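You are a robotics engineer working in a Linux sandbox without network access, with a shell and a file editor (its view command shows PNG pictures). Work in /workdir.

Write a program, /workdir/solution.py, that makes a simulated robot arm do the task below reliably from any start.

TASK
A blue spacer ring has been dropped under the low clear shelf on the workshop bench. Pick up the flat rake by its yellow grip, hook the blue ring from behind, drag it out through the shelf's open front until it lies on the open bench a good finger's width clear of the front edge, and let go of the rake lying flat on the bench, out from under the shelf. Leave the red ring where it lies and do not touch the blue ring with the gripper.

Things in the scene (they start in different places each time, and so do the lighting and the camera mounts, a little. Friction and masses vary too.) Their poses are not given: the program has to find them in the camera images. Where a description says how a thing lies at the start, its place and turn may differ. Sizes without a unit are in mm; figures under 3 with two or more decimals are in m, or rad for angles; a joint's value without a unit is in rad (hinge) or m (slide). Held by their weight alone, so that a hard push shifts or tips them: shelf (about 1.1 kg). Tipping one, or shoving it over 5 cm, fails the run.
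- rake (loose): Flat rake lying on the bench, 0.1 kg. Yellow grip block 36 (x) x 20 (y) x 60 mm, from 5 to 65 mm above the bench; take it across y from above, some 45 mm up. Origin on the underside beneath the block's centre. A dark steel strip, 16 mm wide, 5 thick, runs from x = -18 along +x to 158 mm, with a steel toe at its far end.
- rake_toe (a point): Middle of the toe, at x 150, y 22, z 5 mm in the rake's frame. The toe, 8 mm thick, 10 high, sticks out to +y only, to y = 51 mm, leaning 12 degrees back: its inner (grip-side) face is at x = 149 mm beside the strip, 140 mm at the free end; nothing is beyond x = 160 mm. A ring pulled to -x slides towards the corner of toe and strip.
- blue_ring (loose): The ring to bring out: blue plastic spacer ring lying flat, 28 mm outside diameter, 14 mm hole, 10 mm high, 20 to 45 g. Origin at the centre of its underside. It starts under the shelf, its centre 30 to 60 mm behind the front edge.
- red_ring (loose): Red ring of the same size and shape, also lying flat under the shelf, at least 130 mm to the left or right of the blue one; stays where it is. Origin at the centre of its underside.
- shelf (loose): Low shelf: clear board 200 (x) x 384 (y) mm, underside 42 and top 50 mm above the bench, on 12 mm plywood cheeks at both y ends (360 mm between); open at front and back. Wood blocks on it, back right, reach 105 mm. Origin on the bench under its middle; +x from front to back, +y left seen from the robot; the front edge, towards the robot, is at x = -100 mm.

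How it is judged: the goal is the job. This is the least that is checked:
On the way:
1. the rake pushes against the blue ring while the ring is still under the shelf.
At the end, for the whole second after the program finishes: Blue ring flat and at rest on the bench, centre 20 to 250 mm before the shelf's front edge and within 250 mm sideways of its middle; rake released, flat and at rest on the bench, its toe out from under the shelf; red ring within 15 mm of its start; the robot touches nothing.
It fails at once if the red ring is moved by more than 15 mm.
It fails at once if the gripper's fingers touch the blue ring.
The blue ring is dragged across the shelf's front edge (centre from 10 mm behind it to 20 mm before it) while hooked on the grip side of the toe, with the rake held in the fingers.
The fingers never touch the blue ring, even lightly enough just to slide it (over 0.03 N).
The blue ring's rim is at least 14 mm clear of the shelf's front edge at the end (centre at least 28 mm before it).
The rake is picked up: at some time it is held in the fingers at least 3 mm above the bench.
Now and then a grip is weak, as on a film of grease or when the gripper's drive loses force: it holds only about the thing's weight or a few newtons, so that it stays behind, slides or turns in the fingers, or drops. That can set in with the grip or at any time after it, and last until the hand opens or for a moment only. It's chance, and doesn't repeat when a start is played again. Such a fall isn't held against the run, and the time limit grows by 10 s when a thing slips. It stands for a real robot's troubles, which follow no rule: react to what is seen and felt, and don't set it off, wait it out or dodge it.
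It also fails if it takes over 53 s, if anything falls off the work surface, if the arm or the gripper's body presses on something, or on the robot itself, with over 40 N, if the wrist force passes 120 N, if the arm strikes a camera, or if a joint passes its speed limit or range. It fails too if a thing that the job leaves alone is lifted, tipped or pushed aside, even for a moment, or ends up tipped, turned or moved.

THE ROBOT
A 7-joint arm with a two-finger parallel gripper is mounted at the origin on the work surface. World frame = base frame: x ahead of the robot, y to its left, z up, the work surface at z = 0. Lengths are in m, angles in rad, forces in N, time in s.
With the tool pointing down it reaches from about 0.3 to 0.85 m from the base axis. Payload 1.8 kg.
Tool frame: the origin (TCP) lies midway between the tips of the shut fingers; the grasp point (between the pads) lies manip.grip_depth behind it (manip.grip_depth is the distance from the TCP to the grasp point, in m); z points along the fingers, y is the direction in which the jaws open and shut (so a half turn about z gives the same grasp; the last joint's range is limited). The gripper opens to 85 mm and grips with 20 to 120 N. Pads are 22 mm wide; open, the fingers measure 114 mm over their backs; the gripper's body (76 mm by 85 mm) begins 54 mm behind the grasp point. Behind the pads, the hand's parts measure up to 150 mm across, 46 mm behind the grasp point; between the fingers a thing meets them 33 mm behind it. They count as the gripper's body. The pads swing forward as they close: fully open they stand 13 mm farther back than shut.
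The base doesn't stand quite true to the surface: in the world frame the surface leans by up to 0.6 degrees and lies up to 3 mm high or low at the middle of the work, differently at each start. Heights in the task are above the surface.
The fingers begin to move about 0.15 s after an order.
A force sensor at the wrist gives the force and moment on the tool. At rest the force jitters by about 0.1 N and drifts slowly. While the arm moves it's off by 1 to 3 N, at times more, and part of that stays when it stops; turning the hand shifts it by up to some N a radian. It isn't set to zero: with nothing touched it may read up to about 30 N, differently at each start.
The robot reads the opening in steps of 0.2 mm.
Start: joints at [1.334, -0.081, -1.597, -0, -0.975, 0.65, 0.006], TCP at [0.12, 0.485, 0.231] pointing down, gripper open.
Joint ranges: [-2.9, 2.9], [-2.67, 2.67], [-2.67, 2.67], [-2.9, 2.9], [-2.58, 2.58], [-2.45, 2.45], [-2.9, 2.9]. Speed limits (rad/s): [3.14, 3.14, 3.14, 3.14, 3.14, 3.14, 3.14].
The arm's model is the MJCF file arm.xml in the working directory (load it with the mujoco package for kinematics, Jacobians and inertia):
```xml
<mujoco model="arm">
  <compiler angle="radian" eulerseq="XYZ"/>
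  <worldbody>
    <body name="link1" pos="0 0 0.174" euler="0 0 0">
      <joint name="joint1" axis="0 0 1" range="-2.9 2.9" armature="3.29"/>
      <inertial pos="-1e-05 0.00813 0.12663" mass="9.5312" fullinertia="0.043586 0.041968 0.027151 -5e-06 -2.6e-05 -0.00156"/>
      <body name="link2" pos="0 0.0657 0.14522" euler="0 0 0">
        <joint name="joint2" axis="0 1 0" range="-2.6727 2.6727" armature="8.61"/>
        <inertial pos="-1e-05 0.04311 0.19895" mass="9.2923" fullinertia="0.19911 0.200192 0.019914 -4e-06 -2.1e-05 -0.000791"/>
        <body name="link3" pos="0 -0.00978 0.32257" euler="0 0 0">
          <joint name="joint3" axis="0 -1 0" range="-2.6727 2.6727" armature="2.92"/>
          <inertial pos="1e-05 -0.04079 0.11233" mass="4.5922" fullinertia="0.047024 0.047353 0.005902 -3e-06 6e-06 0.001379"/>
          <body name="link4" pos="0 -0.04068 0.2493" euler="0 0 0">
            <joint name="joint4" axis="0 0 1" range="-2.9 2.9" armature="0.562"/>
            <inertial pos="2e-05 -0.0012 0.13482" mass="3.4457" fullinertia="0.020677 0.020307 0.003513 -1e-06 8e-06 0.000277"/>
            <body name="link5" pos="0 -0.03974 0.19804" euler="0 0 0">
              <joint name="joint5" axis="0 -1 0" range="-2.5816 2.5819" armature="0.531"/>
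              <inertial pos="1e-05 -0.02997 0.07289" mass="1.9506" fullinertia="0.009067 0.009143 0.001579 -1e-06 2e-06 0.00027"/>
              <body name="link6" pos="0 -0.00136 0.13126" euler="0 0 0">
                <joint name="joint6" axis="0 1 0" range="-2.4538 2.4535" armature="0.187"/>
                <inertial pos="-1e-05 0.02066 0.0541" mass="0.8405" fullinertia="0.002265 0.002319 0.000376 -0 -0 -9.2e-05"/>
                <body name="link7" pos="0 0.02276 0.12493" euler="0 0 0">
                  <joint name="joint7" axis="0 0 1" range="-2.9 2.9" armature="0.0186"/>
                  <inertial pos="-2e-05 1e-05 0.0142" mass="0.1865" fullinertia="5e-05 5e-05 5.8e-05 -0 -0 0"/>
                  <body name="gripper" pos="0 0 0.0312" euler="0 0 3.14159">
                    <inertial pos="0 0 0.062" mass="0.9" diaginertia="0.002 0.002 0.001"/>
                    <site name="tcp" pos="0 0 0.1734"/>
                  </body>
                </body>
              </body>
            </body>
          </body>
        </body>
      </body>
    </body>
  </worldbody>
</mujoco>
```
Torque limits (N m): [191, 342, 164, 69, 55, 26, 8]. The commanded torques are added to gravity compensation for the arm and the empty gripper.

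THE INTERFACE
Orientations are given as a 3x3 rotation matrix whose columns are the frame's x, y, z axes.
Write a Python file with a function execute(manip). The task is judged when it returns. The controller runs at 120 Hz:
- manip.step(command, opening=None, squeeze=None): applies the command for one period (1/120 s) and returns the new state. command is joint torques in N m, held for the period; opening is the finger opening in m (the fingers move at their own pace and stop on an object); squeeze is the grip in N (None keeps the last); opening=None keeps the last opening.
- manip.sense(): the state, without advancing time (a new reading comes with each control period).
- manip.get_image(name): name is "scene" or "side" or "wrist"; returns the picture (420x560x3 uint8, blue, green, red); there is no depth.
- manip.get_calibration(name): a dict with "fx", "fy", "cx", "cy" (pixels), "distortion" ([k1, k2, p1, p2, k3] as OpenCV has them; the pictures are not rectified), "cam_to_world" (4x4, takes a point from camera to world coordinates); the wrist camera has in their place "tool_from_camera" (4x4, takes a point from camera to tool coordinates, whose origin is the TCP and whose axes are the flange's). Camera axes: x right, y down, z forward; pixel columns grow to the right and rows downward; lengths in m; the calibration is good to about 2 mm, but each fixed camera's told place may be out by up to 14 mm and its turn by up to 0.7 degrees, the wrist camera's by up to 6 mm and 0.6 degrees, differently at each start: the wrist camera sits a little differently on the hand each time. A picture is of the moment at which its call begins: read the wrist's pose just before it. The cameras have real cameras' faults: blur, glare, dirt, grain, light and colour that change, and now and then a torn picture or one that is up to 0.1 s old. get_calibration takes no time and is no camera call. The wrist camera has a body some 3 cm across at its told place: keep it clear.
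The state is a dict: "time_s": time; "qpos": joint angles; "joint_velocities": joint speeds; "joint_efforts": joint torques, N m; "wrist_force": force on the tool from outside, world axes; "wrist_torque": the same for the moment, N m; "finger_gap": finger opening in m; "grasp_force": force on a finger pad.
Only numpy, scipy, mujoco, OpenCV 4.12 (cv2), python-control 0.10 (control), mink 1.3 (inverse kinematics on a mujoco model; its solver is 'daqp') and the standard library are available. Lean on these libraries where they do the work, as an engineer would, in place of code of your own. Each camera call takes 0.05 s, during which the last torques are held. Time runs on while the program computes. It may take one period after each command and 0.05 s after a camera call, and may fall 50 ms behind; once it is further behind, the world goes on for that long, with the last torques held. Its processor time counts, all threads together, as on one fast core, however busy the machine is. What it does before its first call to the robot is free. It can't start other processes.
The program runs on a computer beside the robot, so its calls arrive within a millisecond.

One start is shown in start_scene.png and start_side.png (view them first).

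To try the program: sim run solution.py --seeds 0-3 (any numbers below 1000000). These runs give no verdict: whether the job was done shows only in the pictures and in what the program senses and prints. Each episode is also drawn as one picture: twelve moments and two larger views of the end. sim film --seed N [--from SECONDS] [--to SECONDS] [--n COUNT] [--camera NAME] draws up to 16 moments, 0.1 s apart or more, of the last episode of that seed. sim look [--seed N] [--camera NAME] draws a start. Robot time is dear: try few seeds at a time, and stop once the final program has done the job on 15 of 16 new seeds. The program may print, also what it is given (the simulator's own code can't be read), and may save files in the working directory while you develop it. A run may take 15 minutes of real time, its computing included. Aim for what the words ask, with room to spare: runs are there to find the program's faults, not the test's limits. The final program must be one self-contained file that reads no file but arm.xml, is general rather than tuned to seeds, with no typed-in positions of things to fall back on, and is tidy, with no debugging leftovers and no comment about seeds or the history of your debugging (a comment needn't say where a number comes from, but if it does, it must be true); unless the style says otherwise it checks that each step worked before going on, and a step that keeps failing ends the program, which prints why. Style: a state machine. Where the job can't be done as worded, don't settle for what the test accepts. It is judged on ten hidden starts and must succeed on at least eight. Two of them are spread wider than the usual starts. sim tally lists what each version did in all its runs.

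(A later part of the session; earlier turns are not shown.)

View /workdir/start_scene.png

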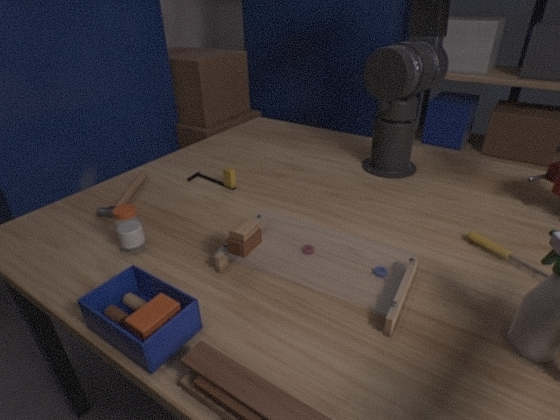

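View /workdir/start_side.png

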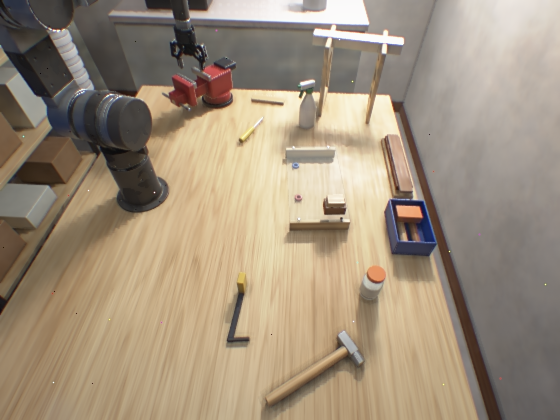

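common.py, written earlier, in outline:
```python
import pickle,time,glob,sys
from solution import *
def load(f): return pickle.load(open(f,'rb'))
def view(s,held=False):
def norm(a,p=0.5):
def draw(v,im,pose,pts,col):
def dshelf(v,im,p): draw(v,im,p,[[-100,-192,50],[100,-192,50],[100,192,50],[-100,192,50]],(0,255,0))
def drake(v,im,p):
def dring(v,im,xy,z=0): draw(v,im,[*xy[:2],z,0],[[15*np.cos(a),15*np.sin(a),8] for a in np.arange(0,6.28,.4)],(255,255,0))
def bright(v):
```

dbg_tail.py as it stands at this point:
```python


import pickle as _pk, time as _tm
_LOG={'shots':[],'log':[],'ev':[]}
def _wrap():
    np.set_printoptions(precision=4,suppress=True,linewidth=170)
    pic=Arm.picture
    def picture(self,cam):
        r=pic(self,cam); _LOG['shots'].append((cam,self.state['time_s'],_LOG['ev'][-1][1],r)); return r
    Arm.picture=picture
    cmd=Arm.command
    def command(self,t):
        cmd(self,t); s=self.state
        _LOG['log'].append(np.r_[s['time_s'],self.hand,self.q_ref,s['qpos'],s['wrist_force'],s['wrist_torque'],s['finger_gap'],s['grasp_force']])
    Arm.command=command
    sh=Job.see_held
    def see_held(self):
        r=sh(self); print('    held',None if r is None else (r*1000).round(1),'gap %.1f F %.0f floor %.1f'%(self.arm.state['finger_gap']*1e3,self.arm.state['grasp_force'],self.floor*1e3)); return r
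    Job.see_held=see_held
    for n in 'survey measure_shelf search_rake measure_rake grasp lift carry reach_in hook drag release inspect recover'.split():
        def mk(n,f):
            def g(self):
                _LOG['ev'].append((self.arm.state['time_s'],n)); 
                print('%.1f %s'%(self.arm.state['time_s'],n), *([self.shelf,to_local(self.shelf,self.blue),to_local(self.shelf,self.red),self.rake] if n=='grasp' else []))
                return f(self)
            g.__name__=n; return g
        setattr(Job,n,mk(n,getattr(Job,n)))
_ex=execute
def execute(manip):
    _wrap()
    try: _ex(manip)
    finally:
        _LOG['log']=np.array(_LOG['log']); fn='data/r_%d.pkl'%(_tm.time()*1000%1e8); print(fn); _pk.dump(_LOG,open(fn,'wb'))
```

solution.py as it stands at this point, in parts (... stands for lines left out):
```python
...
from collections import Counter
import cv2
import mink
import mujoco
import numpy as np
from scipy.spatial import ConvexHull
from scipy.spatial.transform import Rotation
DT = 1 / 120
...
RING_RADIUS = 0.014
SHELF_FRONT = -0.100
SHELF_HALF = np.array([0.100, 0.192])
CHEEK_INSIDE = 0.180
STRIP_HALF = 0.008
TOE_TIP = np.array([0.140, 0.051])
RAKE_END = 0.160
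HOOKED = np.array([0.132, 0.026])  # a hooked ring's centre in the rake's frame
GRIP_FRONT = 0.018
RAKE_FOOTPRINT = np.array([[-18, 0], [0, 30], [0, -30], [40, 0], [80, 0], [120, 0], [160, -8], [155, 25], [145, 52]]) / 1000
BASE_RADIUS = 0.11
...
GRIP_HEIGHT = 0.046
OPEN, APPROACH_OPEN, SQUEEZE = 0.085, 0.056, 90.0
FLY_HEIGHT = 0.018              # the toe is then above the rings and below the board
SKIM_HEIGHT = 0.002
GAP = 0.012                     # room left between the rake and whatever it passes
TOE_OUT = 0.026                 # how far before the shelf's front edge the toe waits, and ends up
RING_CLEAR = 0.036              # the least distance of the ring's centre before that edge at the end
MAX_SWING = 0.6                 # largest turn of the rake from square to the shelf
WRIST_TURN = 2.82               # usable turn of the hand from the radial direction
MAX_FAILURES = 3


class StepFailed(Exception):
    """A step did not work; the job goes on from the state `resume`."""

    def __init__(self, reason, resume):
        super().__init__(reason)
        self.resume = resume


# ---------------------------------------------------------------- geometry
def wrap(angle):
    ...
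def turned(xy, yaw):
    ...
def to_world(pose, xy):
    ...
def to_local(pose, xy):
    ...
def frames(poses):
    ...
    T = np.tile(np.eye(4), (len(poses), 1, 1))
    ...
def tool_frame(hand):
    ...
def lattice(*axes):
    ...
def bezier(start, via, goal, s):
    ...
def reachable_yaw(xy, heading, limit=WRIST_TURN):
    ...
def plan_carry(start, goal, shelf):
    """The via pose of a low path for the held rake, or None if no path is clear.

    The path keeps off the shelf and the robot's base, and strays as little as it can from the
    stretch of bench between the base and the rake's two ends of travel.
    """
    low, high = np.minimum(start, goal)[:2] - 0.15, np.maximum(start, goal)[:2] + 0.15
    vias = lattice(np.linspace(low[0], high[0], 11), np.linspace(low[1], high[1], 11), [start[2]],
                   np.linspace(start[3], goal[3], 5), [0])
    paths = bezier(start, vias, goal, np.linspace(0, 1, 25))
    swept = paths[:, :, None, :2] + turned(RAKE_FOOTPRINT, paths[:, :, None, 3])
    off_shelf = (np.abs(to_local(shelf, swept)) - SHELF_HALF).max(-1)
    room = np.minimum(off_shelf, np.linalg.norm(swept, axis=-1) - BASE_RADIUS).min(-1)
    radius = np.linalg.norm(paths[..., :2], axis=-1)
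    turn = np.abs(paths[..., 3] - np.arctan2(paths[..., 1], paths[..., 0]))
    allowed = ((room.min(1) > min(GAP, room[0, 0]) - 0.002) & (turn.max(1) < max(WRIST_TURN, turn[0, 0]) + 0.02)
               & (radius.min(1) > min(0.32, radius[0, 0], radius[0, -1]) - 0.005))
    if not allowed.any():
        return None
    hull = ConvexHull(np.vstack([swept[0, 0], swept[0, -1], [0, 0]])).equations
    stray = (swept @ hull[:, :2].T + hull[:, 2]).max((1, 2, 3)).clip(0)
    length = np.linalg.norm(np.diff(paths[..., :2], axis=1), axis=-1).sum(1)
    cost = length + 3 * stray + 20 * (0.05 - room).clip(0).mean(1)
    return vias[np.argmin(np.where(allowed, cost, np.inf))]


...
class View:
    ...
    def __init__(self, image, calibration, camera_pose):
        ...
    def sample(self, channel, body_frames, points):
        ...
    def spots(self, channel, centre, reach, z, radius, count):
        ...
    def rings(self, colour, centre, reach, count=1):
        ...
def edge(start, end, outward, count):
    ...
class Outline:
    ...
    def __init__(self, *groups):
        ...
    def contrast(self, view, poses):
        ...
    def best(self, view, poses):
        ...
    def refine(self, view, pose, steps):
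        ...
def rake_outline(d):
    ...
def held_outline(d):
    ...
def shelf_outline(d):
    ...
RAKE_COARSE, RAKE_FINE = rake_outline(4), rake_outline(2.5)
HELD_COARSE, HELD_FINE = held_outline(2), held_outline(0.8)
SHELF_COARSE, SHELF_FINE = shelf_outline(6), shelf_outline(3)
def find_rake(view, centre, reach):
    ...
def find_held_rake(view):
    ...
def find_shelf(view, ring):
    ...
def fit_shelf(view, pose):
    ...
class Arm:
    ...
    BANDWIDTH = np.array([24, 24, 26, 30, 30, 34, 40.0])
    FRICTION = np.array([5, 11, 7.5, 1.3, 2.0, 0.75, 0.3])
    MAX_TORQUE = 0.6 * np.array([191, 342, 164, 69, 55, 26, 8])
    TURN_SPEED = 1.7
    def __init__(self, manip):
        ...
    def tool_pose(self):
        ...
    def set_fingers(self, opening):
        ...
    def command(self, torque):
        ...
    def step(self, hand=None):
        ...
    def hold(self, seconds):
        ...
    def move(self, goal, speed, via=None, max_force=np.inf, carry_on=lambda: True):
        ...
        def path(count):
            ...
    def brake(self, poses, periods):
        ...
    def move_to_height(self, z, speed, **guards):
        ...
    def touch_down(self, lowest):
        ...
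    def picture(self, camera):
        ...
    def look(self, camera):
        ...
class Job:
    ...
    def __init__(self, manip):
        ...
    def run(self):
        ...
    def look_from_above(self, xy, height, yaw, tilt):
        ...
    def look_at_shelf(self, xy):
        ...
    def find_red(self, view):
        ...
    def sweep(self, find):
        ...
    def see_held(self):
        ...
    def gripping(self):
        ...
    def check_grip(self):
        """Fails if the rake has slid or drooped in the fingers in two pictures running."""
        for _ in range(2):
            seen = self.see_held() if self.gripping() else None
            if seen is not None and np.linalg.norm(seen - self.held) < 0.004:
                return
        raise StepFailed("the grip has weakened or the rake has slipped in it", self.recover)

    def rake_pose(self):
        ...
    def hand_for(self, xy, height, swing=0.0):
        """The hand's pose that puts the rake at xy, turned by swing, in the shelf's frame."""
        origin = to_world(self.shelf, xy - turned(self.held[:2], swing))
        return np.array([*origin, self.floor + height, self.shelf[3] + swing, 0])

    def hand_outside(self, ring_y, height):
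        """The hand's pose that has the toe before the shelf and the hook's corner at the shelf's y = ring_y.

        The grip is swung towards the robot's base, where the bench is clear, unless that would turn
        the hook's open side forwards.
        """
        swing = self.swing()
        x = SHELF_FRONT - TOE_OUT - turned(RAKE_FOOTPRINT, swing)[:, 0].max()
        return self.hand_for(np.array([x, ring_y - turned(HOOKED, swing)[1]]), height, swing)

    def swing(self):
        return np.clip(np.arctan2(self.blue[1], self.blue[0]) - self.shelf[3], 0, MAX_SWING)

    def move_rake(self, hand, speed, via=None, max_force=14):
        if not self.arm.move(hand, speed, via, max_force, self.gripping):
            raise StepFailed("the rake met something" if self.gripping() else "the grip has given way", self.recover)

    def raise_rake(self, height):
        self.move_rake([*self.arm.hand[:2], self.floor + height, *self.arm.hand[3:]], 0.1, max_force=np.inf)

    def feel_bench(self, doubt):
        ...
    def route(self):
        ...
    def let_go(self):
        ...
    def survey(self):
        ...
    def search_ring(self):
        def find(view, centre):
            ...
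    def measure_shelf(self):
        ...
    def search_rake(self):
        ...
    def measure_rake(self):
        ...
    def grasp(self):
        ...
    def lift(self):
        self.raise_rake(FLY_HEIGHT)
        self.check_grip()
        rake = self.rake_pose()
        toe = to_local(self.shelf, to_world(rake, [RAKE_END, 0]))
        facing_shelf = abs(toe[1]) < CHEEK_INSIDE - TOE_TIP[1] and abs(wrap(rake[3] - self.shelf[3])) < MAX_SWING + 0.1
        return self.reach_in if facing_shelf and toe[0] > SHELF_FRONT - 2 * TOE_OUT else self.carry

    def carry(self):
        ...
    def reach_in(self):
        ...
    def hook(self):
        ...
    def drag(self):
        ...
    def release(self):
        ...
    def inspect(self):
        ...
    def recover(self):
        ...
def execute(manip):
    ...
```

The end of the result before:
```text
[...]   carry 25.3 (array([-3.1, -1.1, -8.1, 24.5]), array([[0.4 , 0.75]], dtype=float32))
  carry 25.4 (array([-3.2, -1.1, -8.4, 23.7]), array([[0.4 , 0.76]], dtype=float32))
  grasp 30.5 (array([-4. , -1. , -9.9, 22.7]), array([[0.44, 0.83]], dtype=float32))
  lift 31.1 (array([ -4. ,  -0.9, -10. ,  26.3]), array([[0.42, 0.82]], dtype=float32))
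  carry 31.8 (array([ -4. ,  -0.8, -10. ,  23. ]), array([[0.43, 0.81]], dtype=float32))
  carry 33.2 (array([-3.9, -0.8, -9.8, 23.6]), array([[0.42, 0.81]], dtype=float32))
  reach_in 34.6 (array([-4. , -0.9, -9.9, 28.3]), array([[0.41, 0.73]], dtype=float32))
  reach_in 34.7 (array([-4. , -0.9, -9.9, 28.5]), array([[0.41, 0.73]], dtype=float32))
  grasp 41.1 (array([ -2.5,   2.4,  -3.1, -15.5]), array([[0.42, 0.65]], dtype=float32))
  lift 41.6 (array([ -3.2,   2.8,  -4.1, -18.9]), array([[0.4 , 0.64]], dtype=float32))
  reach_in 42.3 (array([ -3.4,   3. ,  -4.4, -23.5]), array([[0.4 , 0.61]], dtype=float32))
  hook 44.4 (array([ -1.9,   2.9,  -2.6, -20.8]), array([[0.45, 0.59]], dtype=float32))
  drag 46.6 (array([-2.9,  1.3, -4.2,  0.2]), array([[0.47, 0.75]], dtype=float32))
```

```bash
cd /workdir; python - <<'EOF'
s=open('solution.py').read()
s=s.replace('''if seen is not None and np.linalg.norm(seen - self.held) < 0.004:''','''if seen is not None and np.all(np.abs(SLIP_AXES @ (seen - self.held)) < SLIP_LIMITS):''')
s=s.replace('''MAX_FAILURES = 3
''','''MAX_FAILURES = 3

# A slip is judged across the wrist camera's lines of sight: to the grip's foot, to its far top edge, and sideways.
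SLIP_AXES = np.array([[0.94, 0, -0.34], [0.73, 0, -0.68], [0, 1, 0]])
SLIP_LIMITS = np.array([0.0018, 0.003, 0.003])
''')
open('solution.py','w').write(s)
EOF
cat > t4.py <<'EOF'
from common import *
rng=np.random.default_rng(0)
class A: pass
bad=0;N=0;res=[];I=[]
while N<400:
    j=Job.__new__(Job); j.shelf=np.array([rng.uniform(.59,.74),rng.uniform(-.13,.22),0,rng.uniform(-.2,.2)])
    left=rng.random()<.5
    j.blue=to_world(j.shelf,[rng.uniform(-.07,-.04),.13 if left else -.05]); j.red=to_world(j.shelf,[-.05,-.04 if left else .12])
    j.held=np.zeros(3); j.floor=.027
    mid=np.array([rng.uniform(.33,.6),rng.uniform(-.48,-.2)]); th=rng.uniform(-np.pi,np.pi)
    o=mid-turned([.07,0],th); start=np.array([*o,.045,reachable_yaw(o,th),0])
    room=(np.abs(to_local(j.shelf,to_world(start,RAKE_FOOTPRINT)))-SHELF_HALF).max(-1).min()
    if room<0.0 or np.linalg.norm(o)<.32: continue
    N+=1; goal=j.hand_outside(j.route()[1]+HOOKED[1],.018); t=time.time()
    via=plan_carry(start,goal,j.shelf); t=time.time()-t
    if via is None: bad+=1; print('none',start,goal,j.shelf,room); continue
    P=bezier(start,via,goal,np.linspace(0,1,200)); sw=P[:,None,:2]+turned(RAKE_FOOTPRINT,P[:,None,3])
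    r=(np.abs(to_local(j.shelf,sw))-SHELF_HALF).max(-1).min()
    res.append((r-min(room,GAP),sw[0,:,1].min()-sw[...,1].min(),np.linalg.norm(goal[:2]),goal[1],t))
    if len(I)<20:
        im=np.full((400,300,3),255,np.uint8); px=lambda p:np.round(np.c_[p[:,0]*330,170-p[:,1]*330]).astype(np.int32)
        cv2.polylines(im,[px(to_world(j.shelf,SHELF_HALF*[[1,1],[1,-1],[-1,-1],[-1,1]]))],True,(0,0,0))
        for k,p in enumerate(P[np.linspace(0,199,14).astype(int)]): cv2.polylines(im,[px(to_world(p,np.array([[0,0],[.16,0],[.145,.05]])))],False,(255-k*18,0,k*18))
        cv2.circle(im,(0,170),33,(0,0,0));I.append(im)
res=np.array(res); print(bad,res.min(0),res.max(0),np.percentile(res[:,1],[90,99])); mont(I,'m1.png',5)
EOF
python t4.py
```

View /workdir/m1.png

```text
none [ 0.4547 -0.2215  0.045  -0.2896  0.    ] [0.3112 0.056  0.045  0.3102 0.    ] [ 0.5908  0.0387  0.     -0.0204] 0.04208378747890745
1 [-0.0084  0.      0.2977 -0.2802  0.0147] [0.014  0.0495 0.5245 0.2363 0.0299] [0.     0.0026]
```

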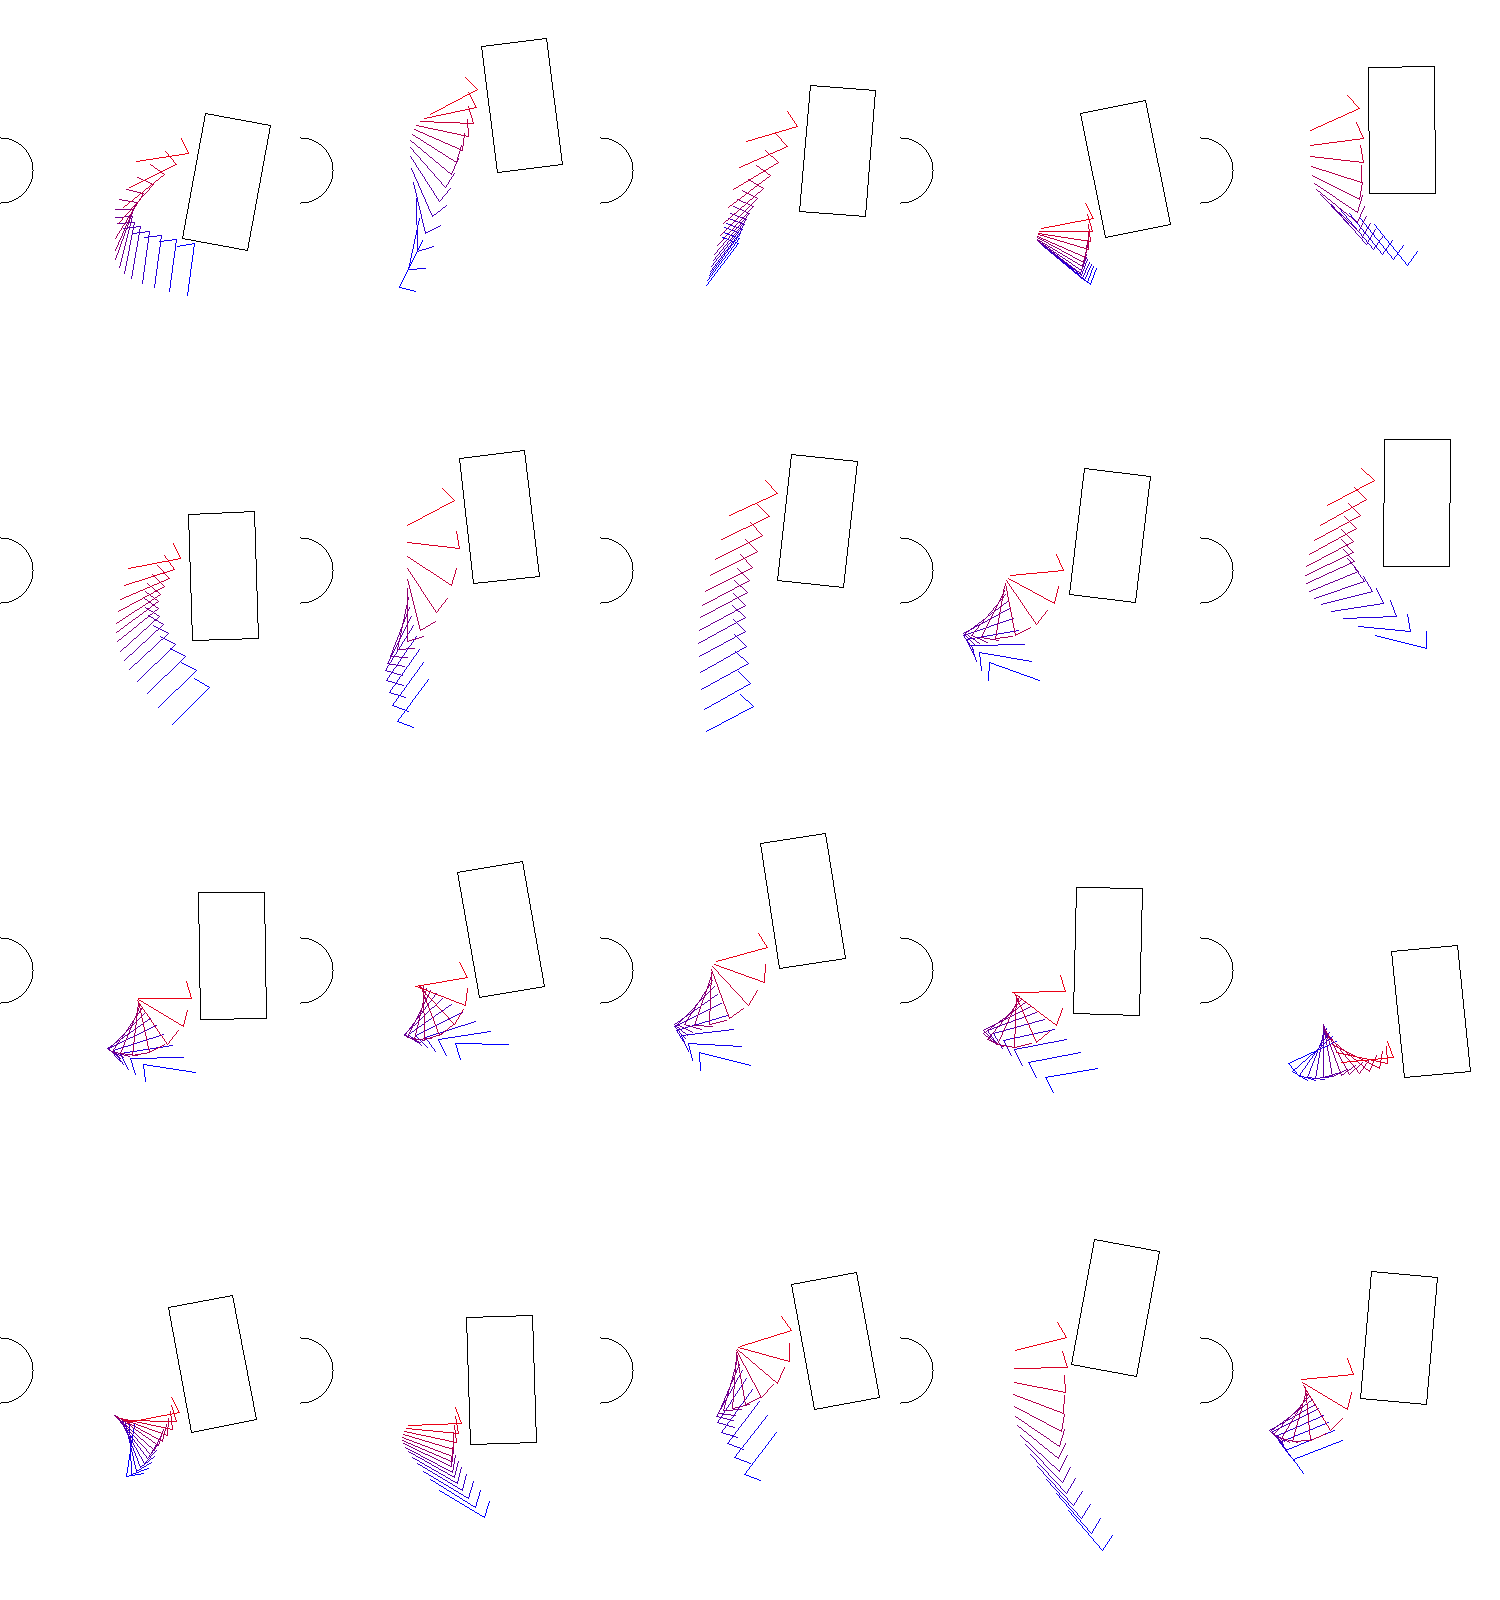

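```bash
cd /workdir; python - <<'EOF'
s=open('solution.py').read()
def rep(a,b):
    global s
    assert a in s,a
    s=s.replace(a,b)
rep('''    low, high = np.minimum(start, goal)[:2] - 0.15, np.maximum(start, goal)[:2] + 0.15
    vias = lattice(np.linspace(low[0], high[0], 11), np.linspace(low[1], high[1], 11), [start[2]],
                   np.linspace(start[3], goal[3], 5), [0])
    paths = bezier(start, vias, goal, np.linspace(0, 1, 25))''','''    spread = np.array([0.15, 0.15, 0, 0.6, 0])
    low, high = np.minimum(start, goal) - spread, np.maximum(start, goal) + spread
    vias = lattice(*[np.linspace(a, b, n) for a, b, n in zip(low, high, (11, 11, 1, 9, 1))])
    paths = bezier(start, vias, goal, np.linspace(0, 1, 50))''')
rep("min(0.32, radius","min(0.31, radius")
rep("cost = length + 3 * stray","cost = length + 0.05 * np.abs(np.diff(paths[..., 3])).sum(1) + 3 * stray")
rep('''        The grip is swung towards the robot's base, where the bench is clear, unless that would turn
        the hook's open side forwards.
''','')
rep('''at the shelf's y = ring_y.

        """''','''at the shelf's y = ring_y."""''')
rep('''    def swing(self):
''','''    def swing(self):
        """The turn that points the rake's grip at the robot's base, and so away from the bench's clutter.

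        It is never clockwise, for the ring would then slide off the toe's free end.
        """
''')
rep('''        facing_shelf = abs(toe[1]) < CHEEK_INSIDE - TOE_TIP[1] and abs(wrap(rake[3] - self.shelf[3])) < MAX_SWING + 0.1
''','''        facing_shelf = (-CHEEK_INSIDE < toe[1] < CHEEK_INSIDE - TOE_TIP[1]
                        and -0.2 < wrap(rake[3] - self.shelf[3]) < MAX_SWING + 0.1)
''')
open('solution.py','w').write(s)
EOF
python t4.py; sed -i 's/survey measure_shelf/survey search_ring measure_shelf/' dbg_tail.py; cat solution.py dbg_tail.py > dbg.py; sim run dbg.py --seeds 7,101,104,135
```

```text
0 [-0.0052  0.      0.2977 -0.2802  0.0569] [0.014  0.03   0.5245 0.2363 0.1122] [0.     0.0024]
seed 7: ran (22.64 s, 0.57 s of it while the program computed)
  peaks (forces smoothed over 0.04 s; joint_speed as a share of its limit): {'wrist_N': 15.25, 'joint_speed': 0.59}
  printed:
    0.0 survey
    0.1 measure_shelf
    2.6 measure_rake
    4.6 grasp [ 0.6539  0.1831  0.0045 -0.06  ] [-0.0449  0.1325] [-0.0619 -0.0354] [ 0.4246 -0.2525  0.     -2.5066]
        held [-1.6  2.  -6.7] gap 19.1 F 88 floor 27.3
    6.8 lift
        held [-1.1  1.8 -6.4] gap 19.1 F 88 floor 27.3
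    7.4 carry
        held [-2.   1.5 -7.4] gap 19.1 F 88 floor 27.3
        held [-2.   1.5 -7.4] gap 19.1 F 88 floor 31.6
    12.1 reach_in
        held [-1.2  1.7 -6.4] gap 19.1 F 88 floor 31.6
    14.6 hook
        held [-0.9  1.8 -5.8] gap 19.1 F 88 floor 31.5
    16.0 drag
        held [-2.   1.6 -7.4] gap 19.1 F 88 floor 31.5
    18.4 release
    20.0 inspect
    Done: the blue ring's centre is 62 mm and the toe 14 mm before the shelf's front edge; the red ring is 2 mm from its start.
    data/r_14419001.pkl
seed 101: ran (23.32 s, 0.61 s of it while the program computed)
  peaks (forces smoothed over 0.04 s; joint_speed as a share of its limit): {'wrist_N': 6.41, 'joint_speed': 0.62}
  printed:
    0.0 survey
    0.1 measure_shelf
    3.0 measure_rake
    5.9 grasp [0.6927 0.0348 0.0006 0.0327] [-0.0628 -0.0328] [-0.0575  0.1386] [ 0.5595 -0.2886  0.      1.8689]
        held [ 2.5 -0.3 -2.1] gap 19.1 F 89 floor 27.3
    8.1 lift
        held [ 2.5  0.7 -2.2] gap 19.1 F 88 floor 27.3
    8.7 carry
        held [-0.1  0.5 -6.4] gap 19.1 F 88 floor 27.3
        held [-0.2  0.2 -6.7] gap 19.1 F 88 floor 25.7
    13.5 reach_in
        held [-0.1  0.2 -6.4] gap 19.1 F 88 floor 25.7
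    15.7 hook
        held [ 0.2  0.1 -5.6] gap 19.1 F 88 floor 26.5
    17.1 drag
        held [-0.2  0.1 -6.7] gap 19.1 F 88 floor 26.5
    19.0 release
    20.7 inspect
    Done: the blue ring's centre is 54 mm and the toe 19 mm before the shelf's front edge; the red ring is 2 mm from its start.
    data/r_14418804.pkl
seed 104: ran (21.07 s, 0.63 s of it while the program computed)
  peaks (forces smoothed over 0.04 s; joint_speed as a share of its limit): {'wrist_N': 9.87, 'joint_speed': 0.52}
  printed:
    0.0 survey
    0.1 measure_shelf
    2.8 measure_rake
    4.2 grasp [ 0.6611  0.0492 -0.0004 -0.0892] [-0.0576  0.1261] [-0.0605 -0.04  ] [ 0.4718 -0.3453  0.     -0.2048]
        held [-2.4  2.  -7.2] gap 18.9 F 89 floor 27.3
    6.4 lift
        held [-2.5  2.3 -7.2] gap 18.9 F 88 floor 27.3
    7.0 carry
        held [-3.8  1.8 -9.4] gap 18.9 F 88 floor 27.3
        held [-3.9  1.8 -9.8] gap 18.9 F 88 floor 30.0
    10.9 reach_in
        held [-2.8  2.  -7.8] gap 18.9 F 88 floor 30.0
    13.3 hook
        held [-2.5  1.9 -7.4] gap 18.9 F 88 floor 29.7
    14.7 drag
        held [-3.6  1.9 -9. ] gap 18.9 F 88 floor 29.7
    16.8 release
    18.4 inspect
    Done: the blue ring's centre is 58 mm and the toe 14 mm before the shelf's front edge; the red ring is 1 mm from its start.
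    data/r_14416355.pkl
seed 135: ran (22.28 s, 0.7 s of it while the program computed)
  peaks (forces smoothed over 0.04 s; joint_speed as a share of its limit): {'wrist_N': 9.23, 'joint_speed': 0.68}
  printed:
    0.0 survey
    0.1 measure_shelf
    2.7 search_rake
    3.5 measure_rake
    5.1 grasp [ 0.6383  0.0657 -0.0087  0.122 ] [-0.0571  0.1363] [-0.0654 -0.0593] [ 0.5055 -0.2383  0.     -1.6279]
        held [ -4.9   1.3 -15.4] gap 19.1 F 89 floor 27.3
    7.3 lift
        held [ -4.    1.6 -14.2] gap 19.1 F 88 floor 27.3
    7.9 carry
        held [ -1.7   1.7 -10.9] gap 19.1 F 88 floor 27.3
        held [ -1.5   1.7 -10.4] gap 19.1 F 88 floor 25.6
    12.2 reach_in
        held [ -2.8   1.7 -12.4] gap 19.1 F 87 floor 25.6
    14.5 hook
        held [ -2.6   1.7 -12. ] gap 19.1 F 88 floor 24.9
    15.9 drag
        held [ -1.5   1.7 -10.2] gap 19.1 F 88 floor 24.9
    18.0 release
    19.7 inspect
    Done: the blue ring's centre is 52 mm and the toe 12 mm before the shelf's front edge; the red ring is 2 mm from its start.
    data/r_14418079.pkl
seed 7 drawn, picture: /workdir/pics/film_19_7.png
seed 101 drawn, picture: /workdir/pics/film_19_101.png
seed 104 drawn, picture: /workdir/pics/film_19_104.png
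seed 135 drawn, picture: /workdir/pics/film_19_135.png
4 run
```

```bash
cd /workdir; python - <<'EOF'
from common import *
I=[]
for f in ('14419001','14418804','14416355','14418079'):
  o=load(f'data/r_{f}.pkl');S=o['shots']
  v=view([s for s in S if s[2]=='measure_rake'][0]); im=bright(v); p=find_rake(v,np.array([.5,-.3]),.2); drake(v,im,p); print(RAKE_COARSE.contrast(v,p).T); I.append(im)
  v=view([s for s in S if s[2]=='grasp'][0],True); p=find_held_rake(v); im=bright(v); drake(v,im,p); I.append(im)
  v=view(S[-1]); im=bright(v); r=v.rings('blue',np.array([.5,.15]),.2); dring(v,im,r[0][1]); p=find_rake(v,np.array([.4,.1]),.2); drake(v,im,p);print(r,RAKE_COARSE.contrast(v,p).T); I.append(im)
  v=view([s for s in S if s[2]=='measure_shelf'][1]); r=v.rings('blue',np.array([.6,.15]),.2); p=find_shelf(v,r[0][1]); print('shelf',r,SHELF_FINE.contrast(v,p).T)
mont(I,'m1.png',3)
L=load('data/r_14419001.pkl')['log']
for r in L[(L[:,0]>13.4)&(L[:,0]<15.0)][::4]: print('%.2f z%.1f'%(r[0],r[3]*1e3),((r[6:13]-r[13:20])*1e3).round(1),r[20:23].round(1),r[23:26].round(2))
EOF
```

View /workdir/m1.png

View /workdir/pics/film_19_7.png

```text
[[0.9471 0.8709 0.9031]]
[(0.4720314145088196, array([0.498, 0.294]))] [[0.8076 0.6999 0.8508]]
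shelf [(0.39355671405792236, array([0.616, 0.32 ]))] [[0.5657 0.7612 0.4992]]
[[0.9612 0.8291 0.9258]]
[(0.4397099018096924, array([ 0.538, -0.008]))] [[0.9241 0.9155 0.821 ]]
shelf [(0.556388795375824, array([ 0.632, -0.   ]))] [[0.5622 0.6885 0.5174]]
[[0.9466 0.9482 0.8939]]
[(0.467679888010025, array([0.512, 0.17 ]))] [[0.7628 0.5903 0.8396]]
shelf [(0.48639291524887085, array([0.614, 0.18 ]))] [[0.581  0.4744 0.4829]]
[[0.8737 0.7223 0.8178]]
[(0.47017228603363037, array([0.472, 0.172]))] [[0.9145 0.4688 0.8702]]
shelf [(0.4029567241668701, array([0.566, 0.192]))] [[0.4673 0.6099 0.5815]]
13.41 z49.6 [-0.   0.  -0.4  0.2  0.1 -0.3 -1.3] [  3.1 -10.3   0.2] [-0.21 -0.07 -0.14]
13.44 z49.6 [-0.  -0.2 -1.2  0.2  0.4 -0.7 -1.3] [  3.3 -10.8   0.8] [-0.23 -0.05 -0.13]
13.47 z49.6 [-0.  -0.8 -1.9  0.3  0.1 -0.4 -1.3] [  3.8 -10.2   0.8] [-0.2  -0.1  -0.13]
13.51 z49.6 [ 0.  -1.3 -2.   0.3 -0.1 -0.1 -1.2] [  3.8 -10.1   0.8] [-0.2  -0.13 -0.14]
13.54 z49.6 [ 0.  -1.6 -1.5  0.2  0.1 -0.5 -0.9] [  3.1 -10.7  -0.2] [-0.23 -0.07 -0.14]
13.57 z49.6 [-0.  -1.3 -0.5  0.2 -0.4 -1.2 -0.9] [  2.7 -10.8   0.3] [-0.28 -0.   -0.13]
13.61 z49.6 [-0.2 -1.3 -0.8  0.1 -0.1 -1.5 -0.9] [  2.1 -10.5   0.3] [-0.25  0.05 -0.13]
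13.64 z49.6 [-0.1 -1.4 -1.3  0.2 -0.8 -0.5 -0.8] [  3.6 -10.3   0.4] [-0.19 -0.13 -0.14]
13.68 z49.6 [ 0.  -1.2 -1.4  0.3 -0.7 -0.7 -0.9] [  3.3 -10.6   0.8] [-0.23 -0.09 -0.13]
13.71 z49.6 [ 0.  -1.1 -1.3  0.3 -0.5 -0.9 -0.9] [  2.8 -10.7   0.7] [-0.23 -0.06 -0.14]
13.79 z49.6 [-0.  -1.7 -1.5  0.2  0.5 -0.3 -0.9] [  3.1 -10.2   0.7] [-0.21 -0.08 -0.13]
13.82 z49.1 [ 0.1 -0.9 -1.2  0.3  0.9  0.4 -0.9] [  3.3 -10.5   1.2] [-0.23 -0.09 -0.14]
13.86 z47.6 [-0.   0.4 -1.4  0.4  1.5  0.4 -0.9] [  2.5 -10.7   1.8] [-0.27 -0.01 -0.14]
13.89 z45.0 [-0.2  0.9 -1.3  0.4  0.9  1.3 -0.9] [  3.4 -10.    1. ] [-0.18 -0.13 -0.13]
13.93 z42.1 [-0.2  0.4 -0.2  0.3  0.5  1.7 -0.9] [  4.2 -10.   -0.1] [-0.18 -0.15 -0.14]
13.96 z39.5 [ 0.  -0.6  1.5  0.1  1.   1.1 -0.9] [  2.5 -10.2  -1.5] [-0.23 -0.07 -0.14]
13.99 z38.0 [ 0.2 -1.2  2.7 -0.1  1.7 -0.2 -0.9] [  1.6 -11.   -3.2] [-0.29  0.07 -0.14]
14.03 z37.6 [ 0.2 -0.9  1.7  0.   1.7 -0.8 -0.9] [  0.6 -11.5  -2. ] [-0.32  0.12 -0.14]
14.06 z37.6 [-0.   0.4 -0.7  0.2  0.3  0.1 -0.8] [  2.7 -10.7   1.1] [-0.22 -0.09 -0.13]
14.09 z37.6 [-0.2  1.5 -2.8  0.4 -0.7  1.2 -0.9] [ 4.6 -9.1  2.7] [-0.14 -0.22 -0.13]
14.12 z37.4 [-0.2  1.7 -3.2  0.4 -0.1  1.2 -0.8] [ 3.9 -9.1  2.7] [-0.15 -0.18 -0.13]
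14.16 z36.9 [-0.   1.3 -1.   0.5 -0.2  0.3 -0.9] [ 3.4 -9.9  1.7] [-0.21 -0.15 -0.14]
14.19 z36.4 [ 0.1  0.3  1.6  0.2  0.6 -0.5 -0.9] [  2.3 -11.1   0.8] [-0.26  0.01 -0.13]
14.22 z35.8 [ 0.  -0.3  2.8  0.   1.1 -0.9 -0.8] [  0.  -11.1   0.7] [-0.26 -0.08 -0.13]
14.26 z35.3 [-0.   0.1  1.7  0.1  0.6 -0.3 -0.9] [  1.3 -11.4  -0. ] [-0.27  0.05 -0.14]
14.29 z34.8 [-0.   1.  -0.5  0.3 -0.5  0.6 -0.9] [  3.2 -10.1   1.7] [-0.2  -0.12 -0.14]
14.32 z34.2 [-0.   1.8 -1.7  0.4 -1.1  1.1 -0.9] [ 4.3 -9.6  2. ] [-0.17 -0.21 -0.14]
14.36 z33.7 [-0.1  1.7 -1.3  0.4 -0.8  0.6 -0.9] [  4.2 -10.3   1.7] [-0.19 -0.15 -0.14]
14.39 z33.2 [-0.1  0.6  0.2  0.3  0.  -0.2 -0.8] [ 2.3 -9.8  2.1] [-0.19 -0.29 -0.12]
14.43 z32.6 [-0.  -0.3  1.3  0.1  0.1  0.9 -0.7] [ -0.4 -10.9   7.8] [-0.   -0.8  -0.12]
14.46 z32.1 [-0.   0.1  0.3  0.3  0.1  0.7 -1.1] [  0.2 -11.8   7.4] [-0.15 -0.68 -0.17]
14.49 z31.6 [-0.   0.8 -1.3  0.5 -0.4  0.7 -1. ] [  2.5 -10.7   4.5] [-0.17 -0.38 -0.16]
14.53 z31.0 [-0.1  0.8 -1.6  0.5 -0.7  0.9 -1. ] [ 2.7 -9.9  5.4] [-0.11 -0.55 -0.15]
14.56 z30.6 [-0.   0.5 -1.5  0.4 -0.8  0.5 -1. ] [  0.5 -10.2  10.4] [-0.05 -0.57 -0.15]
14.59 z30.7 [ 0.   0.3 -1.5  0.6 -0.6  1.  -0.7] [  2.6 -10.6   8.9] [ 0.03 -0.92 -0.11]
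14.62 z31.1 [-0.  -0.4 -1.6  0.6 -0.7  1.3 -0.9] [  2.8 -10.3   8.3] [ 0.   -1.   -0.13]
14.66 z31.7 [ 0.  -1.3 -1.4  0.6 -0.9  2.3 -0.8] [ 3.8 -9.8  7.4] [ 0.1  -1.21 -0.13]
14.69 z32.4 [ 0.  -1.9 -0.8  0.5 -1.   3.2 -0.7] [ 5.  -9.5  6.2] [ 0.13 -1.33 -0.12]
14.72 z33.1 [ 0.  -2.1 -0.5  0.5 -0.4  2.4 -0.7] [  4.2 -10.    5.8] [ 0.07 -1.18 -0.12]
14.76 z33.4 [ 0.  -1.7 -0.6  0.5  0.3  1.  -0.8] [ 4.  -9.9  5. ] [-0.01 -0.9  -0.13]
14.79 z33.5 [-0.1 -1.4 -0.7  0.5  0.4 -0.1 -0.8] [  3.6 -10.    4.6] [-0.05 -0.75 -0.13]
14.82 z33.5 [-0.  -1.5 -0.4  0.5  0.1 -0.1 -0.8] [  3.7 -10.    5.2] [-0.02 -0.85 -0.13]
14.86 z33.5 [ 0.1 -1.8 -0.   0.4 -0.1  0.1 -0.5] [  3.3 -10.2   6.5] [ 0.03 -0.98 -0.12]
14.89 z33.5 [ 0.6 -1.6  0.1  0.4 -0.1 -0.2 -0.1] [  2.6 -10.5   6.7] [-0.01 -0.88 -0.12]
14.93 z33.5 [ 1.  -0.9  0.4  0.7 -0.  -0.7  0.1] [  2.9 -11.1   6.6] [-0.2  -0.78 -0.21]
14.96 z33.5 [ 1.2  0.   1.4  1.1 -0.1 -0.8  0.1] [  3.7 -12.7   5.9] [-0.45 -0.85 -0.37]
14.99 z33.5 [ 1.2  1.   2.4  1.  -0.1 -0.7 -0. ] [  2.3 -12.8   5.6] [-0.46 -0.81 -0.38]
```

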